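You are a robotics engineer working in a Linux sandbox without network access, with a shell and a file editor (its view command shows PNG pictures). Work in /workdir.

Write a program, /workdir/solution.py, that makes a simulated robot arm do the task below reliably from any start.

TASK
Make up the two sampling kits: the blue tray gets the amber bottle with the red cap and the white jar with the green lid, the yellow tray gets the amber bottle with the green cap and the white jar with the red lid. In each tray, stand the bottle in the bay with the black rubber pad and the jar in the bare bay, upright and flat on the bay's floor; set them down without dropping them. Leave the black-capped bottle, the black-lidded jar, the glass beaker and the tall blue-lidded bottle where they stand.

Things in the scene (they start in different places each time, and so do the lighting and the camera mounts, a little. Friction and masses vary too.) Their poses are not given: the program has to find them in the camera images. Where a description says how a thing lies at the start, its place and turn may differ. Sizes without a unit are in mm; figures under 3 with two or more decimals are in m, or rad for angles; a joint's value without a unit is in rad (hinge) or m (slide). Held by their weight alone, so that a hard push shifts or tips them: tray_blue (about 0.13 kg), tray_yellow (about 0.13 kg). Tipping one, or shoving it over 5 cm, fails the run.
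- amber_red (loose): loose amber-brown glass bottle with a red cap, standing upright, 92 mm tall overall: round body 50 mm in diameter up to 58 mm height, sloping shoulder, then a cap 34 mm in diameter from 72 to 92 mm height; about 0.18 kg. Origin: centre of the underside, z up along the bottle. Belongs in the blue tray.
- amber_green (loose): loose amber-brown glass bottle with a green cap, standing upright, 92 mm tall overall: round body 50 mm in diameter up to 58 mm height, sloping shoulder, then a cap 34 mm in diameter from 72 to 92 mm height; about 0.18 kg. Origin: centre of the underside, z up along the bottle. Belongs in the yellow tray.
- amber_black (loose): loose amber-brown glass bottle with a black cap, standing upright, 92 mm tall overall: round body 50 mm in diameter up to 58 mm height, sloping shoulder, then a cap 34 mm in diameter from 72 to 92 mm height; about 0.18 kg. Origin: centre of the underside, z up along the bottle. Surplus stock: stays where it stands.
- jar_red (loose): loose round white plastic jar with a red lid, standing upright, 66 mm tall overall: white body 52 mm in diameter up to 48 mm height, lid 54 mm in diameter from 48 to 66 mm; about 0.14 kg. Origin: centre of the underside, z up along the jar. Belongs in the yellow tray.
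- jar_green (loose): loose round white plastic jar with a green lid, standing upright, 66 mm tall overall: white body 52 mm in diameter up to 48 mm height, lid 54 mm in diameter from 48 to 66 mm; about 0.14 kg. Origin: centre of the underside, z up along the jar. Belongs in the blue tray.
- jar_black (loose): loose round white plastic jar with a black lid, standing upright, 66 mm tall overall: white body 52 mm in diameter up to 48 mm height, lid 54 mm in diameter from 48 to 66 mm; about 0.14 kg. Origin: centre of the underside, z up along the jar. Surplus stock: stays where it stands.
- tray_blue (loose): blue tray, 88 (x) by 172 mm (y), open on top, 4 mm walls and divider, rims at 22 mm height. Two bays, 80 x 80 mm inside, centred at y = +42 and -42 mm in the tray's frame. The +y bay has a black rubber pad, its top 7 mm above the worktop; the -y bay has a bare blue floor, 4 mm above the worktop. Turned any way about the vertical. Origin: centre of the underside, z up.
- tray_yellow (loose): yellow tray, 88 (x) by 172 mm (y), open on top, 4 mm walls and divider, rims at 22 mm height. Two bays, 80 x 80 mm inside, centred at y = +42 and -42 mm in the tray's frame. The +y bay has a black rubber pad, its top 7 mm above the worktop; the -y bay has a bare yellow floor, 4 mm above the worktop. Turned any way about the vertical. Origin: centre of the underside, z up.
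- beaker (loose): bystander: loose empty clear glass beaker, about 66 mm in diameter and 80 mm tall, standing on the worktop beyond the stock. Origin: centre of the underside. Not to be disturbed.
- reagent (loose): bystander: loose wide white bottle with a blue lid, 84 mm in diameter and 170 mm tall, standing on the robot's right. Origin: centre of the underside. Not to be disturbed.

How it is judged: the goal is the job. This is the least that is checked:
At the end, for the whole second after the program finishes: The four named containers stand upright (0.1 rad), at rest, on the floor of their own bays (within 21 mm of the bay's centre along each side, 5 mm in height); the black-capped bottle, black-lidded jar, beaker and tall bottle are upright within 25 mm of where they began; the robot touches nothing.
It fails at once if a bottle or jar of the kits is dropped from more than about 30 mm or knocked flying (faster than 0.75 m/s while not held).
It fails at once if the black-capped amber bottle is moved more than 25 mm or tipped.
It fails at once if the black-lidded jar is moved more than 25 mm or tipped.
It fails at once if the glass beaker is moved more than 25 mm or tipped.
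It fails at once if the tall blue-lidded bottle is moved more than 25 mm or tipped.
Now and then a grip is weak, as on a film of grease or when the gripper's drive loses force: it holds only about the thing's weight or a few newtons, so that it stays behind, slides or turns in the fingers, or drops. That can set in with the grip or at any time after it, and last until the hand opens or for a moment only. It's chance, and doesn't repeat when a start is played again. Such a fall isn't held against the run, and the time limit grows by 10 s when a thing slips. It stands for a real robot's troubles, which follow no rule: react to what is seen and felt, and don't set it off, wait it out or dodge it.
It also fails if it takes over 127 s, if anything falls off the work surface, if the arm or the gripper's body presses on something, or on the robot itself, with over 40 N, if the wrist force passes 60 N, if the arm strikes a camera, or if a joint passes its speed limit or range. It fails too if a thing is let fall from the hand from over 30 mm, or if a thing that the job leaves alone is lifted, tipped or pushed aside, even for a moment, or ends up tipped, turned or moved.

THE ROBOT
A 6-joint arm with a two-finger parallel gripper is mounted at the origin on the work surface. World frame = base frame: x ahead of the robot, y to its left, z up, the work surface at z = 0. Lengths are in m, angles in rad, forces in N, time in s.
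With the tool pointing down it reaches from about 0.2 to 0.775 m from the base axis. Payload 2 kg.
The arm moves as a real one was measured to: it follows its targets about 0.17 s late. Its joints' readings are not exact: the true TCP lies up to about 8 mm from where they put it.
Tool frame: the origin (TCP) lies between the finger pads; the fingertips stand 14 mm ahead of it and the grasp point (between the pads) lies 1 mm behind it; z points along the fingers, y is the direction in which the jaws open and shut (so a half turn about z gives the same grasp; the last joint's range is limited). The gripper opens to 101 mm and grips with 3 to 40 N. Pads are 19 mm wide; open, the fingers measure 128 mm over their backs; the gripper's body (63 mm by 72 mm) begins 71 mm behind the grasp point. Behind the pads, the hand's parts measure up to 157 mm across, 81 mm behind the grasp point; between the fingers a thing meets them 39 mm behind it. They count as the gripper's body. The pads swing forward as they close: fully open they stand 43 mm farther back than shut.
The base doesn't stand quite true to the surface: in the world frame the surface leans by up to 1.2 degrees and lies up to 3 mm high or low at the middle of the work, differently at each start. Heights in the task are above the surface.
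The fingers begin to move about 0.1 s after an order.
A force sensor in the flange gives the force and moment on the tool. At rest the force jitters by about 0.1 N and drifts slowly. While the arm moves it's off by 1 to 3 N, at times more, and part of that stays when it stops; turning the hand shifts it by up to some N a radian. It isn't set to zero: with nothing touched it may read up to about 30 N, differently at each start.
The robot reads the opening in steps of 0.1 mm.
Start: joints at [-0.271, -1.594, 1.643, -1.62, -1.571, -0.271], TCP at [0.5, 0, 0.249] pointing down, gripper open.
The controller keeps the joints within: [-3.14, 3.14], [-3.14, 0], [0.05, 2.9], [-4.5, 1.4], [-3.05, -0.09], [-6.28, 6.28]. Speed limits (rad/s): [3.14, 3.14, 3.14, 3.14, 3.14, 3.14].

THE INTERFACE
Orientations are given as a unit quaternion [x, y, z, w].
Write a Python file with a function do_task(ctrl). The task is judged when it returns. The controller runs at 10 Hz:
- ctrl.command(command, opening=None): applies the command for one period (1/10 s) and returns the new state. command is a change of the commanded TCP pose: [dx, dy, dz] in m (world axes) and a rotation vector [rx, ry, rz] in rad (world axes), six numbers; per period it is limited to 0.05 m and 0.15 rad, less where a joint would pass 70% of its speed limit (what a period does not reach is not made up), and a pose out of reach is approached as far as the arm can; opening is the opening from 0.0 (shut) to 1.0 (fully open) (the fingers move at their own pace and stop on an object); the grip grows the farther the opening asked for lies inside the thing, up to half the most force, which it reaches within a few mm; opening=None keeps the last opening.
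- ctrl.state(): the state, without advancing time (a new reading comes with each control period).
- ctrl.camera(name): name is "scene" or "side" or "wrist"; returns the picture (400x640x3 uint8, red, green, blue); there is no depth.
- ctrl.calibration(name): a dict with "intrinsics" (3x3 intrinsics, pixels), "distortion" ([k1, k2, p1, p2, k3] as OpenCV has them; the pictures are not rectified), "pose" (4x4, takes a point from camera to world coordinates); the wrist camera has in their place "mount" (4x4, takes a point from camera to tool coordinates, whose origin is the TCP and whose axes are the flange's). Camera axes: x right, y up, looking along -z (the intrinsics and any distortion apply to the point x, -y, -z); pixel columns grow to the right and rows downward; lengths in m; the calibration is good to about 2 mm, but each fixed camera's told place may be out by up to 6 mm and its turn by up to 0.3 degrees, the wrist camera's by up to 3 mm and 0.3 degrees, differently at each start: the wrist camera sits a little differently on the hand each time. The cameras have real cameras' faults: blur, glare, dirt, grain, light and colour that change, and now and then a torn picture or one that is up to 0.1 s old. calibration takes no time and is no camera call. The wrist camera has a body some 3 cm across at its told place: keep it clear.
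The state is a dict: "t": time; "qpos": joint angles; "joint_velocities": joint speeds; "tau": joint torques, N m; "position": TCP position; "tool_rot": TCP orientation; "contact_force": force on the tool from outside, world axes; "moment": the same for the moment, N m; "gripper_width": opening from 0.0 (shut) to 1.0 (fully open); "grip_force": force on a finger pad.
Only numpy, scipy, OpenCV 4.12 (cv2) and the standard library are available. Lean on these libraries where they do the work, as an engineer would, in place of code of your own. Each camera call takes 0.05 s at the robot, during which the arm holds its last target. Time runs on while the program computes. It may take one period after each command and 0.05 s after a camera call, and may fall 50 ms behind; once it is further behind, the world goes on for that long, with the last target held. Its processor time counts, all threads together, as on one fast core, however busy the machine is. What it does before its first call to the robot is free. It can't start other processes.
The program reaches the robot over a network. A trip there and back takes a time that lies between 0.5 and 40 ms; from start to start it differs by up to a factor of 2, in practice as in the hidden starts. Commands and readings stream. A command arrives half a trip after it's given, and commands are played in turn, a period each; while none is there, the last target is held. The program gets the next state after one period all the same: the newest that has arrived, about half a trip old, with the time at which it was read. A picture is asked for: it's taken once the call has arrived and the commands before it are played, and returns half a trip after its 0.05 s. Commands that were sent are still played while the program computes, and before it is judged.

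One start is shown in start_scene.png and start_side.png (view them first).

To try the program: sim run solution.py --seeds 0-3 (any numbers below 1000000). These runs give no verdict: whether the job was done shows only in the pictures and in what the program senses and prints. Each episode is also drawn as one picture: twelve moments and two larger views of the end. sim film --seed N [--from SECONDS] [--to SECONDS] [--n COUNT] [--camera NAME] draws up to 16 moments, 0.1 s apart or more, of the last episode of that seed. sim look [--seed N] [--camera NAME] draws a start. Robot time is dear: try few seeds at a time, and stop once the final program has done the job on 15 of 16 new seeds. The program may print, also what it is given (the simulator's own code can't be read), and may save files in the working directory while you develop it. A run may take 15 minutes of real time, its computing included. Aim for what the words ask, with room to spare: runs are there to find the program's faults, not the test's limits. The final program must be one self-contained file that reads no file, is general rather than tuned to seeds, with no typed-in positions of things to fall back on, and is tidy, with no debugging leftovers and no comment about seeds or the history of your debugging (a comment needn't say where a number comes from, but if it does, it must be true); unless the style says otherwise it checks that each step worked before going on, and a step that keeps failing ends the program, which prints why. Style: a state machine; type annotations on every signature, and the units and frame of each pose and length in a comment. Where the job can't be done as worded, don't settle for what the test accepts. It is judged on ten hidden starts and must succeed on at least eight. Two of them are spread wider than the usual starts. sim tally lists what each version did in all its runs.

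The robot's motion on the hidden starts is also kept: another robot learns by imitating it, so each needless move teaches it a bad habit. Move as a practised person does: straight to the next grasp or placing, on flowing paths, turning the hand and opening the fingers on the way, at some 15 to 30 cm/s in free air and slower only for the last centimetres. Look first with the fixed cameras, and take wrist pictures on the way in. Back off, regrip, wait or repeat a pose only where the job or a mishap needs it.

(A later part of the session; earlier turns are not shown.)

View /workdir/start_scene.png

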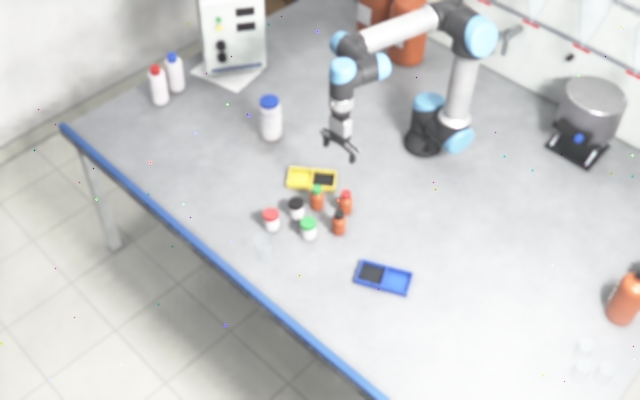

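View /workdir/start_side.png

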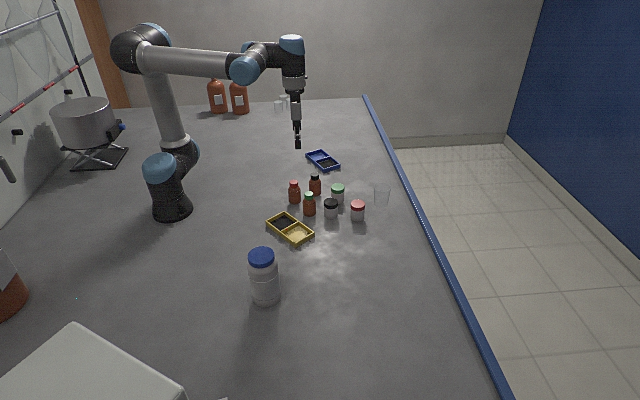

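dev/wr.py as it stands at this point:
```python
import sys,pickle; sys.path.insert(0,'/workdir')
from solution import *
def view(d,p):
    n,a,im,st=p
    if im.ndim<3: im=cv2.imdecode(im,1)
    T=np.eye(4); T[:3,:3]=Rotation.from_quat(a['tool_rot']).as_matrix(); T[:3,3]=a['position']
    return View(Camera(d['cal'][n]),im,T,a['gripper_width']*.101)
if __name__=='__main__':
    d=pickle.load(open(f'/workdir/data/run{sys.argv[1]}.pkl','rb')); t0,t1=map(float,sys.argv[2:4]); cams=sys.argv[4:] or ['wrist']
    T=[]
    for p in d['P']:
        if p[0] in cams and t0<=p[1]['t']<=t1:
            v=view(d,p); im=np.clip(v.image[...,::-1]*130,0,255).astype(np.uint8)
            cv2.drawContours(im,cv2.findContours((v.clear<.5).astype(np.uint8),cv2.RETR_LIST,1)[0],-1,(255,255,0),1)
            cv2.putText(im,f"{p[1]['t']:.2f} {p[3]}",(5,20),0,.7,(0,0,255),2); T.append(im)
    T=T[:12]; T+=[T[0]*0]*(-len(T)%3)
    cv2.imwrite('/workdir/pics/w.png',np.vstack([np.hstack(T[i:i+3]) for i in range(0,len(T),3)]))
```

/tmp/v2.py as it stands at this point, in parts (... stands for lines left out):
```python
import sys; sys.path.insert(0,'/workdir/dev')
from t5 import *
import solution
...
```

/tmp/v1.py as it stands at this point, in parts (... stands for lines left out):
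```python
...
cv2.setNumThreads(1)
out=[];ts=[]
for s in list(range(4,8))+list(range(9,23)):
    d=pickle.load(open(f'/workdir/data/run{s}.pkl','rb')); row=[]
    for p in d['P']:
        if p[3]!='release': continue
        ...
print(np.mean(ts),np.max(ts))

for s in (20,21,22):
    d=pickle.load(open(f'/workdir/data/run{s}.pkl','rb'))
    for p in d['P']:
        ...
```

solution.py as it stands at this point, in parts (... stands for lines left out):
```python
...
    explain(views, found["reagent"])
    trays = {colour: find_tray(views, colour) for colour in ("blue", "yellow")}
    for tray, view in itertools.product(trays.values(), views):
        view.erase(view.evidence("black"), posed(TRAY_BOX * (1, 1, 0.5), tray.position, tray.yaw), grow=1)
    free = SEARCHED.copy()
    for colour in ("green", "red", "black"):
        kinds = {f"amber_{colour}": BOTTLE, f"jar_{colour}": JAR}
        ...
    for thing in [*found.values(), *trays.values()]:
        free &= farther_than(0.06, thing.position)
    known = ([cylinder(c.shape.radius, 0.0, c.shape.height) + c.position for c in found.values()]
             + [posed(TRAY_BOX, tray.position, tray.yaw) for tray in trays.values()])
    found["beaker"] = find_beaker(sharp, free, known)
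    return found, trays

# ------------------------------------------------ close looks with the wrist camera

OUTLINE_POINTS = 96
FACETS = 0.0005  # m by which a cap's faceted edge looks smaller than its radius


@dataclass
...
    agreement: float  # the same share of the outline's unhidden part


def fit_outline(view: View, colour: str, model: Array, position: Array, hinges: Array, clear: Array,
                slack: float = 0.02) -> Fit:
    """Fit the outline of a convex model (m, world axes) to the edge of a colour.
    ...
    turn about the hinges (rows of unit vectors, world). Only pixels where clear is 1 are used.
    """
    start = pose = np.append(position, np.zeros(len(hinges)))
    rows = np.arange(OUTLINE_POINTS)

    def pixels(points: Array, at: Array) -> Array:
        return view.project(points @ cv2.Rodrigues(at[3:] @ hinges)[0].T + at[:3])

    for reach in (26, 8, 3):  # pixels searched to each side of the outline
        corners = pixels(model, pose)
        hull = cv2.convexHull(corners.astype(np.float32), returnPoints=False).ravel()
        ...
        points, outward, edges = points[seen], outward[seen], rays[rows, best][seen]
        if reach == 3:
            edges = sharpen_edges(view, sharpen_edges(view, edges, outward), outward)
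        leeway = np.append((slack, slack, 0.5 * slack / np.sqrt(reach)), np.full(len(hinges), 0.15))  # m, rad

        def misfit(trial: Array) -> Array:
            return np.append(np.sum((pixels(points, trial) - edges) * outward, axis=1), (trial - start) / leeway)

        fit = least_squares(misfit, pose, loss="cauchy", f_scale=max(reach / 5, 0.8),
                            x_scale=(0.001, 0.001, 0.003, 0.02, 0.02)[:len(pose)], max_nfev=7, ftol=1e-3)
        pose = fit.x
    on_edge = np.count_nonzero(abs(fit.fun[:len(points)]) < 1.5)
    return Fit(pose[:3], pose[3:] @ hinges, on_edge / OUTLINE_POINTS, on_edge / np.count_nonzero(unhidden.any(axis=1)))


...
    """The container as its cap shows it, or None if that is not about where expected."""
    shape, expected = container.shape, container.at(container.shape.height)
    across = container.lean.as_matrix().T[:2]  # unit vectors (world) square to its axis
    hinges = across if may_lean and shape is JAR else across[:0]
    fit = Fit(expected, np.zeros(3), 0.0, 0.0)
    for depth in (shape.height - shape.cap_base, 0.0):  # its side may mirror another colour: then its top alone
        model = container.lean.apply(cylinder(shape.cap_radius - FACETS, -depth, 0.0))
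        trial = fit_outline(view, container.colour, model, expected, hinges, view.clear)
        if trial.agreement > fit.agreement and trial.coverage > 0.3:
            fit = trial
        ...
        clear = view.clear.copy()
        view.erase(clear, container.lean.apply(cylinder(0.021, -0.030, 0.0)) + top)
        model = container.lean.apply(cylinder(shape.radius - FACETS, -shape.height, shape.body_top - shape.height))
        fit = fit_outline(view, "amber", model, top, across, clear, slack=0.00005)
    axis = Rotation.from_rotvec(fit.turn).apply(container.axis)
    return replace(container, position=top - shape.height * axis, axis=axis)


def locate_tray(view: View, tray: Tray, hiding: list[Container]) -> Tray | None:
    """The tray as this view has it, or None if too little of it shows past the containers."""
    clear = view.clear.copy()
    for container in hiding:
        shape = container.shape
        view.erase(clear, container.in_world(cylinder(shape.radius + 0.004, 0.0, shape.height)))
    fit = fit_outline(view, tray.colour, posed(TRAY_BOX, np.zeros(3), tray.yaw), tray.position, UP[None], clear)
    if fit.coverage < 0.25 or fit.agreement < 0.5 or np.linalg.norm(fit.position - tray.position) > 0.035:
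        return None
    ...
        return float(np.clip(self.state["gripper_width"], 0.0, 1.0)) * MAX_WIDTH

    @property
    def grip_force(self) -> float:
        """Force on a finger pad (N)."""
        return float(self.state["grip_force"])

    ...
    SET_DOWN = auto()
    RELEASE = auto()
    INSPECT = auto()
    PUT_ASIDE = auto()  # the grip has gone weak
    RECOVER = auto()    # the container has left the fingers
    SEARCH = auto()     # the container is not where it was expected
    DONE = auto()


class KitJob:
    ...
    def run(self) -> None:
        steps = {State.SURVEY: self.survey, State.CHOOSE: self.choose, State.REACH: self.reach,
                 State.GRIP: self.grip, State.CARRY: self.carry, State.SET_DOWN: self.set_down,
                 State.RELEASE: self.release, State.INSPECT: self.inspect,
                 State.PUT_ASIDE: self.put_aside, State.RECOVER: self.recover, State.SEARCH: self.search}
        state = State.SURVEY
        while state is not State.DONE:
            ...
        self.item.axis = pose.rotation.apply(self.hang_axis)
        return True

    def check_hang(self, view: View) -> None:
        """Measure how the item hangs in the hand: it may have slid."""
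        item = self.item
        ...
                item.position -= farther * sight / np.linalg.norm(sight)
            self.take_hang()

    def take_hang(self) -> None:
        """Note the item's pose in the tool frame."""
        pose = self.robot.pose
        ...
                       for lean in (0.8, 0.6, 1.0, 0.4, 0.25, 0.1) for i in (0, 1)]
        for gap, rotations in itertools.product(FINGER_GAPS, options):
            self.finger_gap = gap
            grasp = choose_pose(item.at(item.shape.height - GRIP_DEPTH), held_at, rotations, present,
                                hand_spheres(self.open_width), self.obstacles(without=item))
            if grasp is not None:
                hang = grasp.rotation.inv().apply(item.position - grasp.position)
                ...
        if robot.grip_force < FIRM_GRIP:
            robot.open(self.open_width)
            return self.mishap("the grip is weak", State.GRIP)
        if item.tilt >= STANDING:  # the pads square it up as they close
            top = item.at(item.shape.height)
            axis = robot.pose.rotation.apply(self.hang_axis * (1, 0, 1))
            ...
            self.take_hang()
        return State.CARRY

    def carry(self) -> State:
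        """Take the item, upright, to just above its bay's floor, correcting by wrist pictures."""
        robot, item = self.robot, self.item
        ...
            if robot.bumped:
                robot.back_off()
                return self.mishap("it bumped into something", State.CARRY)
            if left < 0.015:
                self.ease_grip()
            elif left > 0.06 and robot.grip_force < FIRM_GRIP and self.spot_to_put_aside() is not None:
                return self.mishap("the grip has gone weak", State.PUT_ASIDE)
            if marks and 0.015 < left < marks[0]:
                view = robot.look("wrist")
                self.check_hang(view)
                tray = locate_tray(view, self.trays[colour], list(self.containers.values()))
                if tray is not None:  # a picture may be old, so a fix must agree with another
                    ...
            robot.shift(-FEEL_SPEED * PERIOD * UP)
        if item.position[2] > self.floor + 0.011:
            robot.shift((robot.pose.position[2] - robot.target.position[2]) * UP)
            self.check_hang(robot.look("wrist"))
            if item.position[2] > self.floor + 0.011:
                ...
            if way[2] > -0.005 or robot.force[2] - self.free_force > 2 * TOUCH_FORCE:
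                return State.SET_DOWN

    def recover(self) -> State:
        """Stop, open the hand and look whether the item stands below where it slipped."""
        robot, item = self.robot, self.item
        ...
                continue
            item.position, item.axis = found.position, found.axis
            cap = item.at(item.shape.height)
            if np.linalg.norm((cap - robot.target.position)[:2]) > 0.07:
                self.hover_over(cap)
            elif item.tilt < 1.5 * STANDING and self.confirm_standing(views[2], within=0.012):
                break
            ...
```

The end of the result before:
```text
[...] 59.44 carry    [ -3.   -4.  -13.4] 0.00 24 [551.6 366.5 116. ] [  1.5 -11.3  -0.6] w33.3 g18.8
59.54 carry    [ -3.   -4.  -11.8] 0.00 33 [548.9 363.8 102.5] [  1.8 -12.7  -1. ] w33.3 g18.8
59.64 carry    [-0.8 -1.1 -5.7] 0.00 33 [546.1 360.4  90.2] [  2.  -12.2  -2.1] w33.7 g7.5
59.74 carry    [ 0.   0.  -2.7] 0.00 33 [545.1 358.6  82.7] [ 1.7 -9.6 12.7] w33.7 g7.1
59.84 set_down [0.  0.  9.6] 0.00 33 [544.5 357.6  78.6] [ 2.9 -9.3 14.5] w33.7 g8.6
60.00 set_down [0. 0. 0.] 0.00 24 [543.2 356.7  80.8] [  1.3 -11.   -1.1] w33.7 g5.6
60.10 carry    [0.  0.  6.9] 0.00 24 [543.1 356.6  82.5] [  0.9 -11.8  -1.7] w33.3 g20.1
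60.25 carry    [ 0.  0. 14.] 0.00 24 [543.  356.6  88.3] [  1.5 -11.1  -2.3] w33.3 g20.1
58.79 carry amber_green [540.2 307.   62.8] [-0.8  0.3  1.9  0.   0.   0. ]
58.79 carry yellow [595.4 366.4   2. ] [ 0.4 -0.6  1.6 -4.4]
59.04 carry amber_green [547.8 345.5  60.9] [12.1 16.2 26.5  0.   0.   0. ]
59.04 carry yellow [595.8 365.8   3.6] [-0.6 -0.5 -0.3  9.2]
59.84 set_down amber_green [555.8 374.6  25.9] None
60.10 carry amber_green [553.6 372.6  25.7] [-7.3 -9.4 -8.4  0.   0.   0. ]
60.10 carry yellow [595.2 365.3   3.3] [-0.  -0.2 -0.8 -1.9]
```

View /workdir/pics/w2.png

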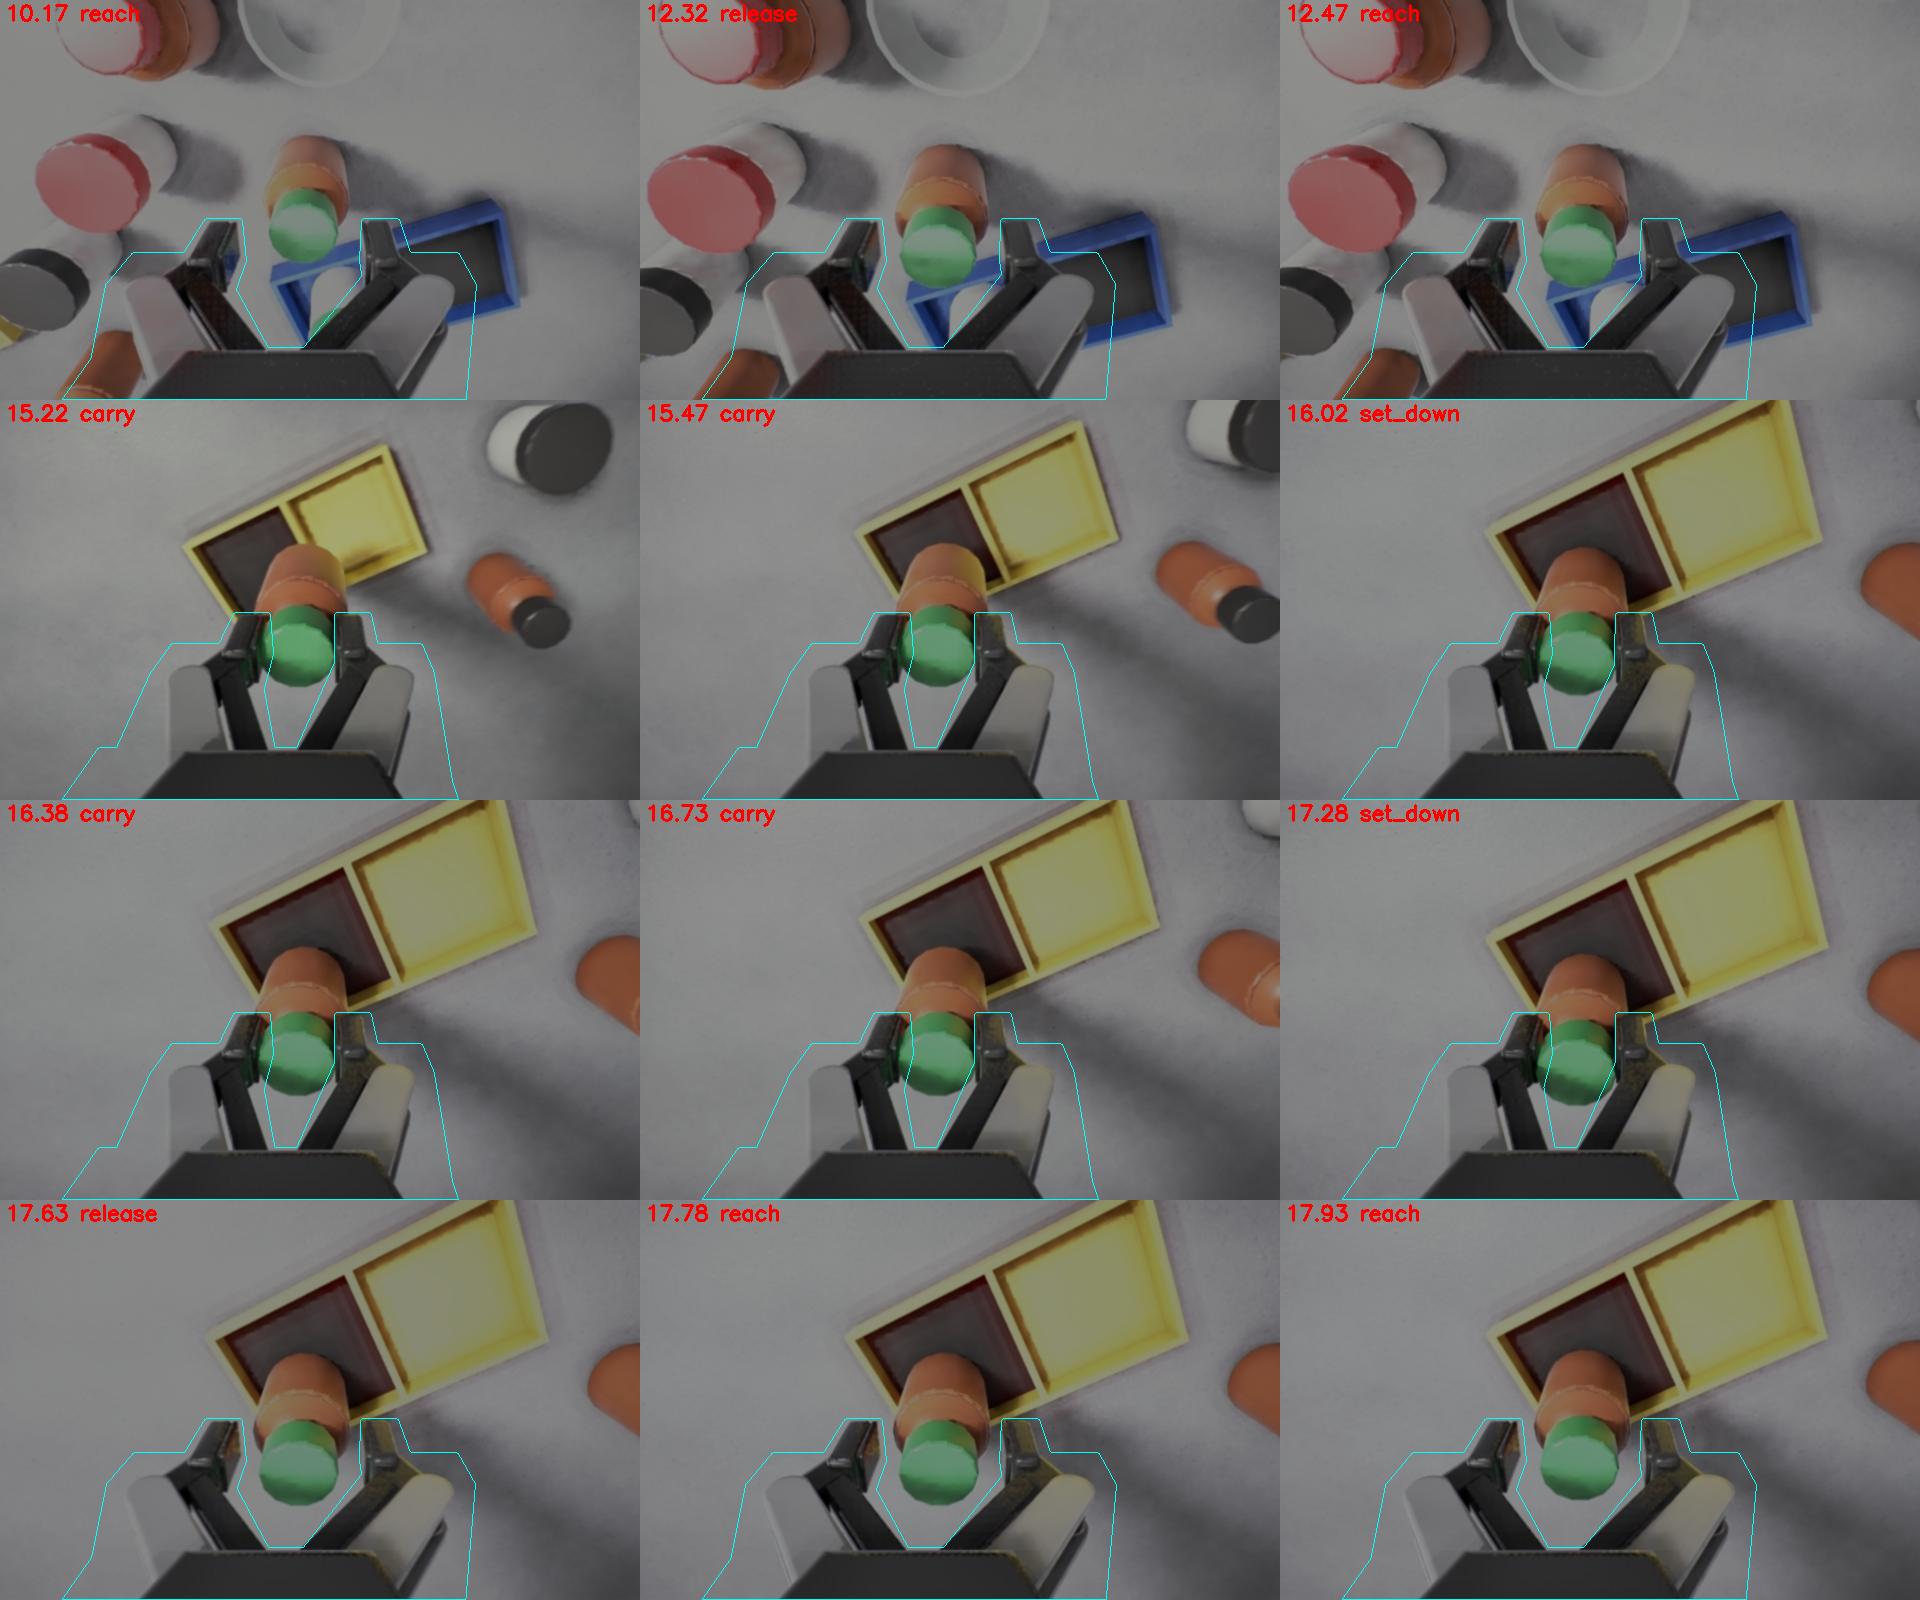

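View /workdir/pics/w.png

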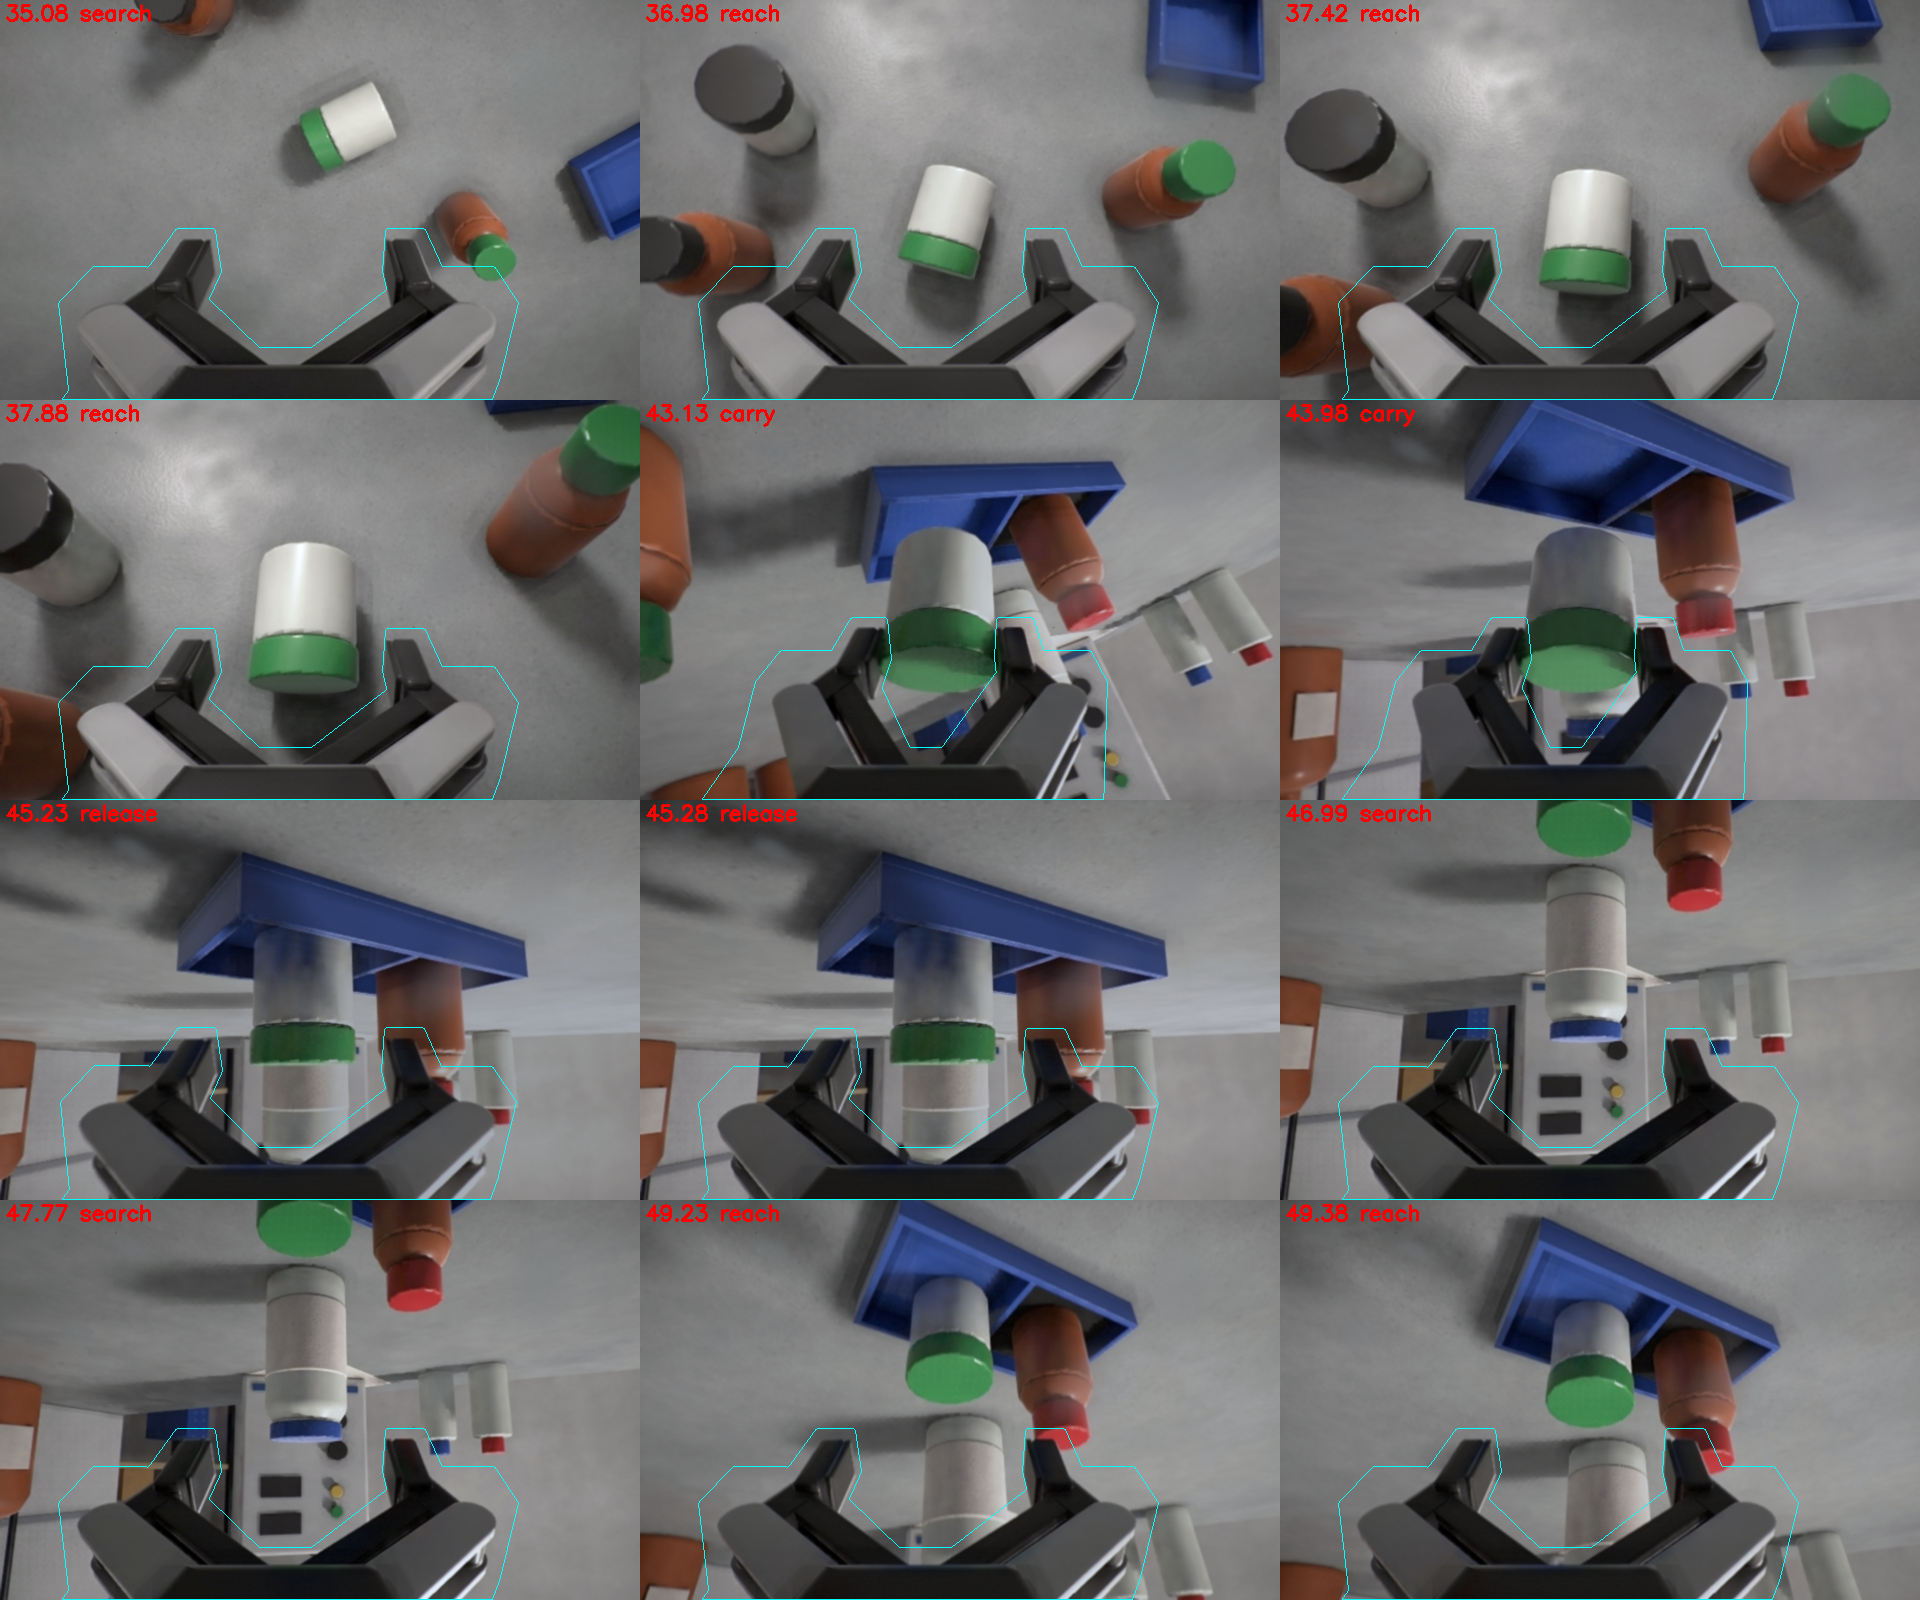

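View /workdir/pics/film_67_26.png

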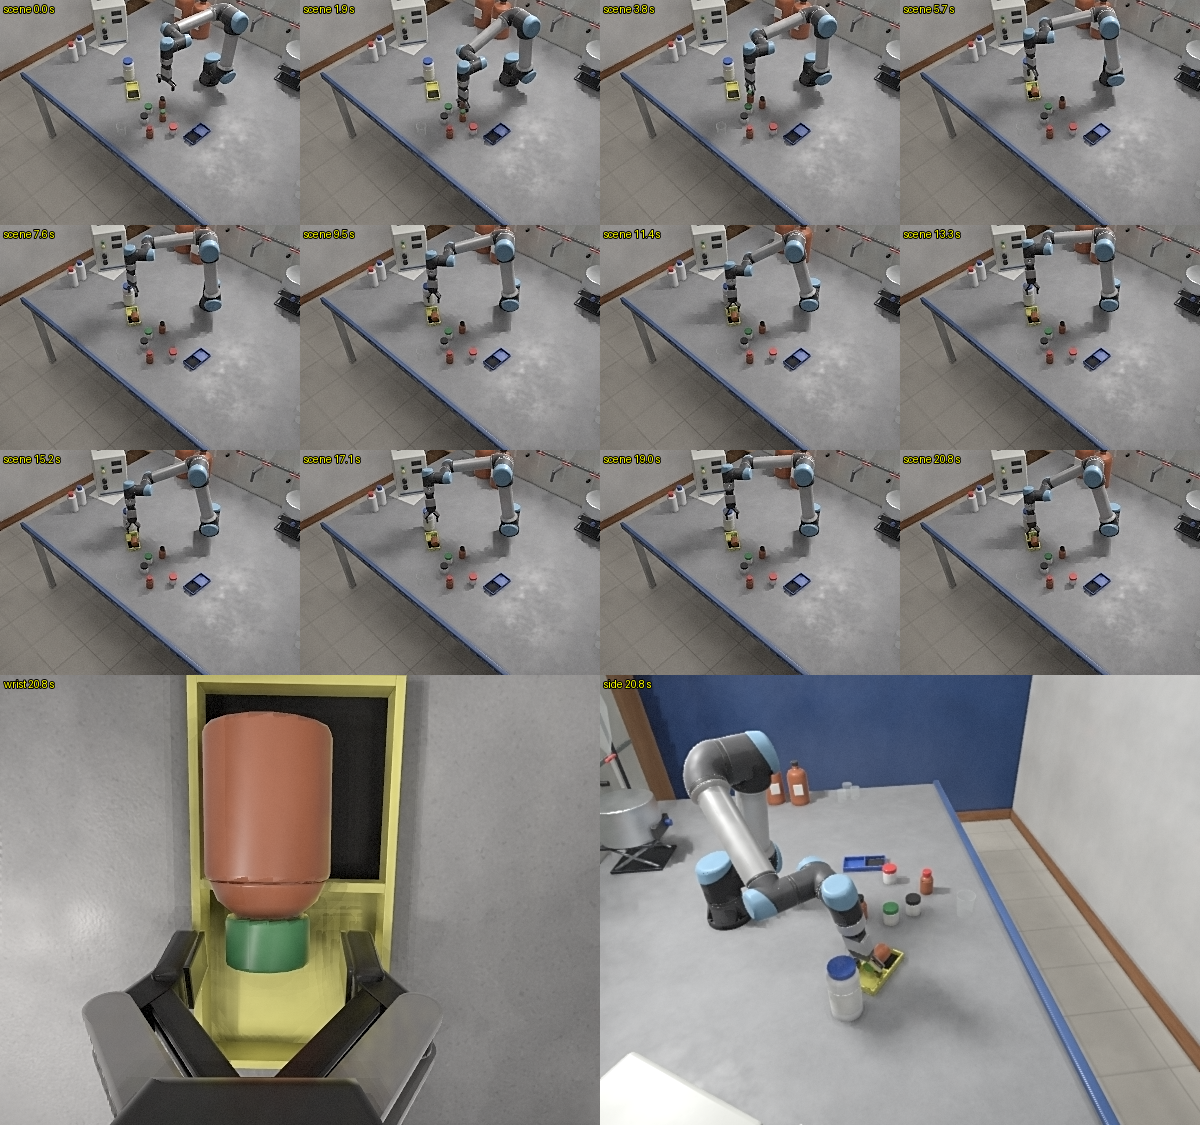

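```bash
cd /workdir; python3 - <<'E'
s=open('solution.py').read()
def rep(a,b):
    global s
    assert s.count(a)==1,(s.count(a),a)
    s=s.replace(a,b)
def between(a,b,new):
    global s
    assert s.count(a)==1,a
    i=s.index(a); j=s.index(b,i); s=s[:i]+new+s[j:]
between("def fit_outline(","    for reach in (26",'''def fit_outline(view: View, colour: str, model: Array, position: Array, slides: Array, hinges: Array,
                clear: Array) -> Fit:
    """Fit the outline of a convex model (m, world axes) to the edge of a colour.

    The model starts at position (m, world), and may move along the slides and turn about the
    hinges (rows of unit vectors, world). Only the pixels where clear is 1 are used.
    """
    n = len(slides)
    pose = np.zeros(n + len(hinges))  # m along each slide, then rad about each hinge
    rows = np.arange(OUTLINE_POINTS)

    def pixels(points: Array, at: Array) -> Array:
        return view.project(points @ cv2.Rodrigues(at[n:] @ hinges)[0].T + position + at[:n] @ slides)

''')
between("        leeway = np.append(","    on_edge =",'''        # While the edges are still unsure, the height is held closer to where it was expected.
        leeway = np.append(0.02 + abs(slides[:, 2]) * (0.01 / np.sqrt(reach) - 0.02), np.full(len(hinges), 0.15))

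        def misfit(trial: Array) -> Array:
            return np.append(np.sum((pixels(points, trial) - edges) * outward, axis=1), trial / leeway)

        # The solver sizes its first step by its starting point, so it works on an offset from that.
        unit = np.append(np.full(n, 0.01), np.full(len(hinges), 0.2))
        fit = least_squares(lambda x: misfit(pose + x * unit), np.zeros(len(pose)), loss="cauchy",
                            f_scale=max(reach / 5, 0.8), max_nfev=8, ftol=1e-3, diff_step=None)
        pose = pose + fit.x * unit
''')
rep(", diff_step=None","")
rep("        # The solver sizes its first step by its starting point, so it works on an offset from that.\n        unit = np.append(np.full(n, 0.01), np.full(len(hinges), 0.2))\n","")
rep("    rows = np.arange(OUTLINE_POINTS)\n","    unit = np.append(np.full(n, 0.01), np.full(len(hinges), 0.2))  # the solver's first steps\n    rows = np.arange(OUTLINE_POINTS)\n")
rep('''        def misfit(trial: Array) -> Array:
            return np.append(np.sum((pixels(points''','''        def misfit(step: Array) -> Array:
            trial = pose + step * unit
            return np.append(np.sum((pixels(points''')
rep('''least_squares(lambda x: misfit(pose + x * unit), np.zeros(len(pose)), loss="cauchy",
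                            f_scale=max(reach / 5, 0.8), max_nfev=8, ftol=1e-3)''','''least_squares(misfit, np.zeros(len(pose)), loss="cauchy", f_scale=max(reach / 5, 0.8),
                            max_nfev=8, ftol=1e-3)''')
rep("    return Fit(pose[:3], pose[3:] @ hinges, on_edge / OUTLINE_POINTS, on_edge / np.count_nonzero(unhidden.any(axis=1)))","    return Fit(position + pose[:n] @ slides, pose[n:] @ hinges, on_edge / OUTLINE_POINTS,\n               on_edge / np.count_nonzero(unhidden.any(axis=1)))")
rep("OUTLINE_POINTS = 96\n","OUTLINE_POINTS = 96\nFREE, FIXED = np.eye(3), np.empty((0, 3))  # directions (world) in which a fit may move or turn\n")
rep("else across[:0]","else FIXED")
rep("model, expected, hinges, view.clear)","model, expected, FREE, hinges, view.clear)")
rep('model, top, across, clear, slack=0.00005)','model, top, FIXED, across, clear)')
rep("tray.position, UP[None], clear)","tray.position,\n                      FREE, UP[None], clear)")
rep("def locate_tray(",'''def measure_slide(view: View, held: Container, jaws: Array) -> float:
    """How far (m) a held container has slid down in the fingers; jaws: their direction (world).

    The pads hide the sides of its cap, so that the cap's size tells nothing here.
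    """
    shape = held.shape
    model = held.lean.apply(cylinder(shape.cap_radius - FACETS, shape.cap_base, shape.height))
    fit = fit_outline(view, held.colour, model, held.position, np.array([UP, jaws]), FIXED, view.clear)
    slide = held.position[2] - fit.position[2]
    return float(slide) if fit.agreement > 0.6 and 0.004 < slide < GRIP_DEPTH + OVERREACH else 0.0


def measure_swing(view: View, held: Container, jaws: Array) -> Array:
    """The axis (world) of a held container that may have swung about the jaws' direction (world)."""
    shape = held.shape
    pivot = shape.height - GRIP_DEPTH  # m above its underside
    if shape is BOTTLE:
        colour, model, slides = "amber", cylinder(shape.radius - FACETS, 0.0, shape.body_top), jaws[None]
    else:
        colour, model = held.colour, cylinder(shape.cap_radius - FACETS, shape.cap_base, shape.height)
        slides = np.array([jaws, held.axis])
    downward = jaws * np.sign(np.cross(held.axis, UP) @ jaws)  # gravity swings it about this
    best, axis = 0.4, held.axis
    for swing in Rotation.from_rotvec(np.outer((0.0, 0.25, 0.5, 0.75), downward)):
        fit = fit_outline(view, colour, (swing * held.lean).apply(model - pivot * UP), held.at(pivot),
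                          slides, jaws[None], view.clear)
        if fit.agreement > best:
            best, axis = fit.agreement, (Rotation.from_rotvec(fit.turn) * swing).apply(held.axis)
    return axis


def locate_tray(''')
between("    def check_hang(","    def take_hang",'''    def check_slide(self, view: View) -> None:
        """Allow for the item having slid down in the fingers."""
        self.item.position = self.item.position - measure_slide(view, self.item, self.robot.jaws) * UP
        self.take_hang()

    def swing_item(self, axis: Array) -> None:
        """Note that the held item has turned about the gripped point to an axis (world)."""
        item = self.item
        pivot = item.shape.height - GRIP_DEPTH  # m above its underside
        item.position, item.axis = item.at(pivot) - pivot * axis, axis
        self.take_hang()

''')
s=s.replace("self.check_hang(","self.check_slide(")
rep('''    @property
    def grip_force''','''    @property
    def jaws(self) -> Array:
        """The direction (unit vector, world) in which the jaws open."""
        return self.pose.rotation.apply((0.0, 1.0, 0.0))

    @property
    def grip_force''')
between("        if item.tilt >= STANDING:  # the pads square","    def carry(",'''        return State.CARRY if item.tilt < STANDING else State.LIFT_TIPPED

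''')
rep('''    def recover(self)''','''    def lift_tipped(self) -> State:
        """Lift an item that was gripped lying down, and see how far its weight swings it."""
        robot, item = self.robot, self.item
        square = item.axis - (item.axis @ robot.jaws) * robot.jaws  # the pads have squared it up
        self.swing_item(square / np.linalg.norm(square))
        robot.rise(0.06)
        robot.settle()
        if not self.track_load():
            return self.mishap("it slipped out of the fingers", State.SEARCH)
        self.swing_item(measure_swing(robot.look("wrist"), item, robot.jaws))
        return State.CARRY

    def recover(self)''')
between("    PUT_ASIDE = auto()","    DONE = auto()",'''    PUT_ASIDE = auto()    # the grip has gone weak
    RECOVER = auto()      # the container has left the fingers
    SEARCH = auto()       # the container is not where it was expected
    LIFT_TIPPED = auto()  # the container was gripped lying down
''')
rep("State.INSPECT: self.inspect,\n                 State.PUT_ASIDE: self.put_aside, State.RECOVER: self.recover, State.SEARCH: self.search}","State.INSPECT: self.inspect, State.PUT_ASIDE: self.put_aside,\n                 State.RECOVER: self.recover, State.SEARCH: self.search, State.LIFT_TIPPED: self.lift_tipped}")
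rep("            if left < 0.015:\n                self.ease","            if left < 0.04:\n                self.ease")
rep('''            grasp = choose_pose(item.at(item.shape.height - GRIP_DEPTH), held_at, rotations, present,
                                hand_spheres(self.open_width), self.obstacles(without=item))''','''            hand = np.vstack([hand_spheres(self.open_width), hand_spheres(2 * item.shape.cap_radius)])
            grasp = choose_pose(item.at(item.shape.height - GRIP_DEPTH), held_at, rotations, present,
                                hand, self.obstacles(without=item))''')
rep("            if np.linalg.norm((cap - robot.target.position)[:2]) > 0.07:\n","            leaning_hand = robot.target.rotation.apply(UP)[2] > -0.99\n            if leaning_hand or np.linalg.norm((cap - robot.target.position)[:2]) > 0.07:\n")
open('solution.py','w').write(s)
E
cat > /tmp/v4.py <<'E'
import sys; sys.path.insert(0,'/workdir/dev')
from wr import *
import time,glob
cv2.setNumThreads(1); np.set_printoptions(precision=3,suppress=True,linewidth=200)
import collections
D=collections.defaultdict(list)
for s in list(range(9,19))+[23,24,25,27,28]:
    d=pickle.load(open(f'/workdir/data/run{s}.pkl','rb'))
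    for p in d['P']:
        fs=[f for f in d['F'] if abs(f[0]-p[1]['t'])<1e-6]
        if p[0]!='wrist' or not fs: continue
        f=fs[0]; n=f[2]; ax=f[3][3:] if len(f[3])>3 else UP
        c=Container(n,BOTTLE if n[0]=='a' else JAR,n.split('_')[1],f[3][:3],ax); v=view(d,p); R=Rotation.from_quat(p[1]['tool_rot']); jaws=R.apply([0,1,0])
        t=time.process_time()
        if p[3]=='carry':
            if R.apply(UP)[2]>-.98: print(s,p[1]['t'],n,'swing',np.arccos(measure_swing(v,c,jaws)@c.axis).round(2))
            else: D['slide'].append(measure_slide(v,c,jaws))
        elif p[3] in('reach','release') and c.tilt<.1:
            r=locate_cap(v,c); D['none'].append((r is None,f[4] is None))
            if r is not None and f[4] is not None: D['diff'].append(np.linalg.norm(r.position-f[4][:3]))
        D['t'].append(time.process_time()-t)
print(len(D['slide']),np.array([x for x in D['slide'] if x]),np.sum(D['none'],0),np.sort(D['diff'])[-8:],np.mean(D['t']))
d=pickle.load(open('/workdir/data/run27.pkl','rb')); s=d['L'][-1][2]; print(s['position'],Rotation.from_quat(s['tool_rot']).apply(UP),s['qpos'],d['C'])
E
OMP_NUM_THREADS=1 python3 /tmp/v4.py
```

View /workdir/pics/film_67_28.png

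```text
Traceback (most recent call last):
  File "/tmp/v4.py", line 13, in <module>
    c=Container(n,BOTTLE if n[0]=='a' else JAR,n.split('_')[1],f[3][:3],ax); v=view(d,p); R=Rotation.from_quat(p[1]['tool_rot']); jaws=R.apply([0,1,0])
                                               ~~~~~~~~~~~~^^^
IndexError: list index out of range
```

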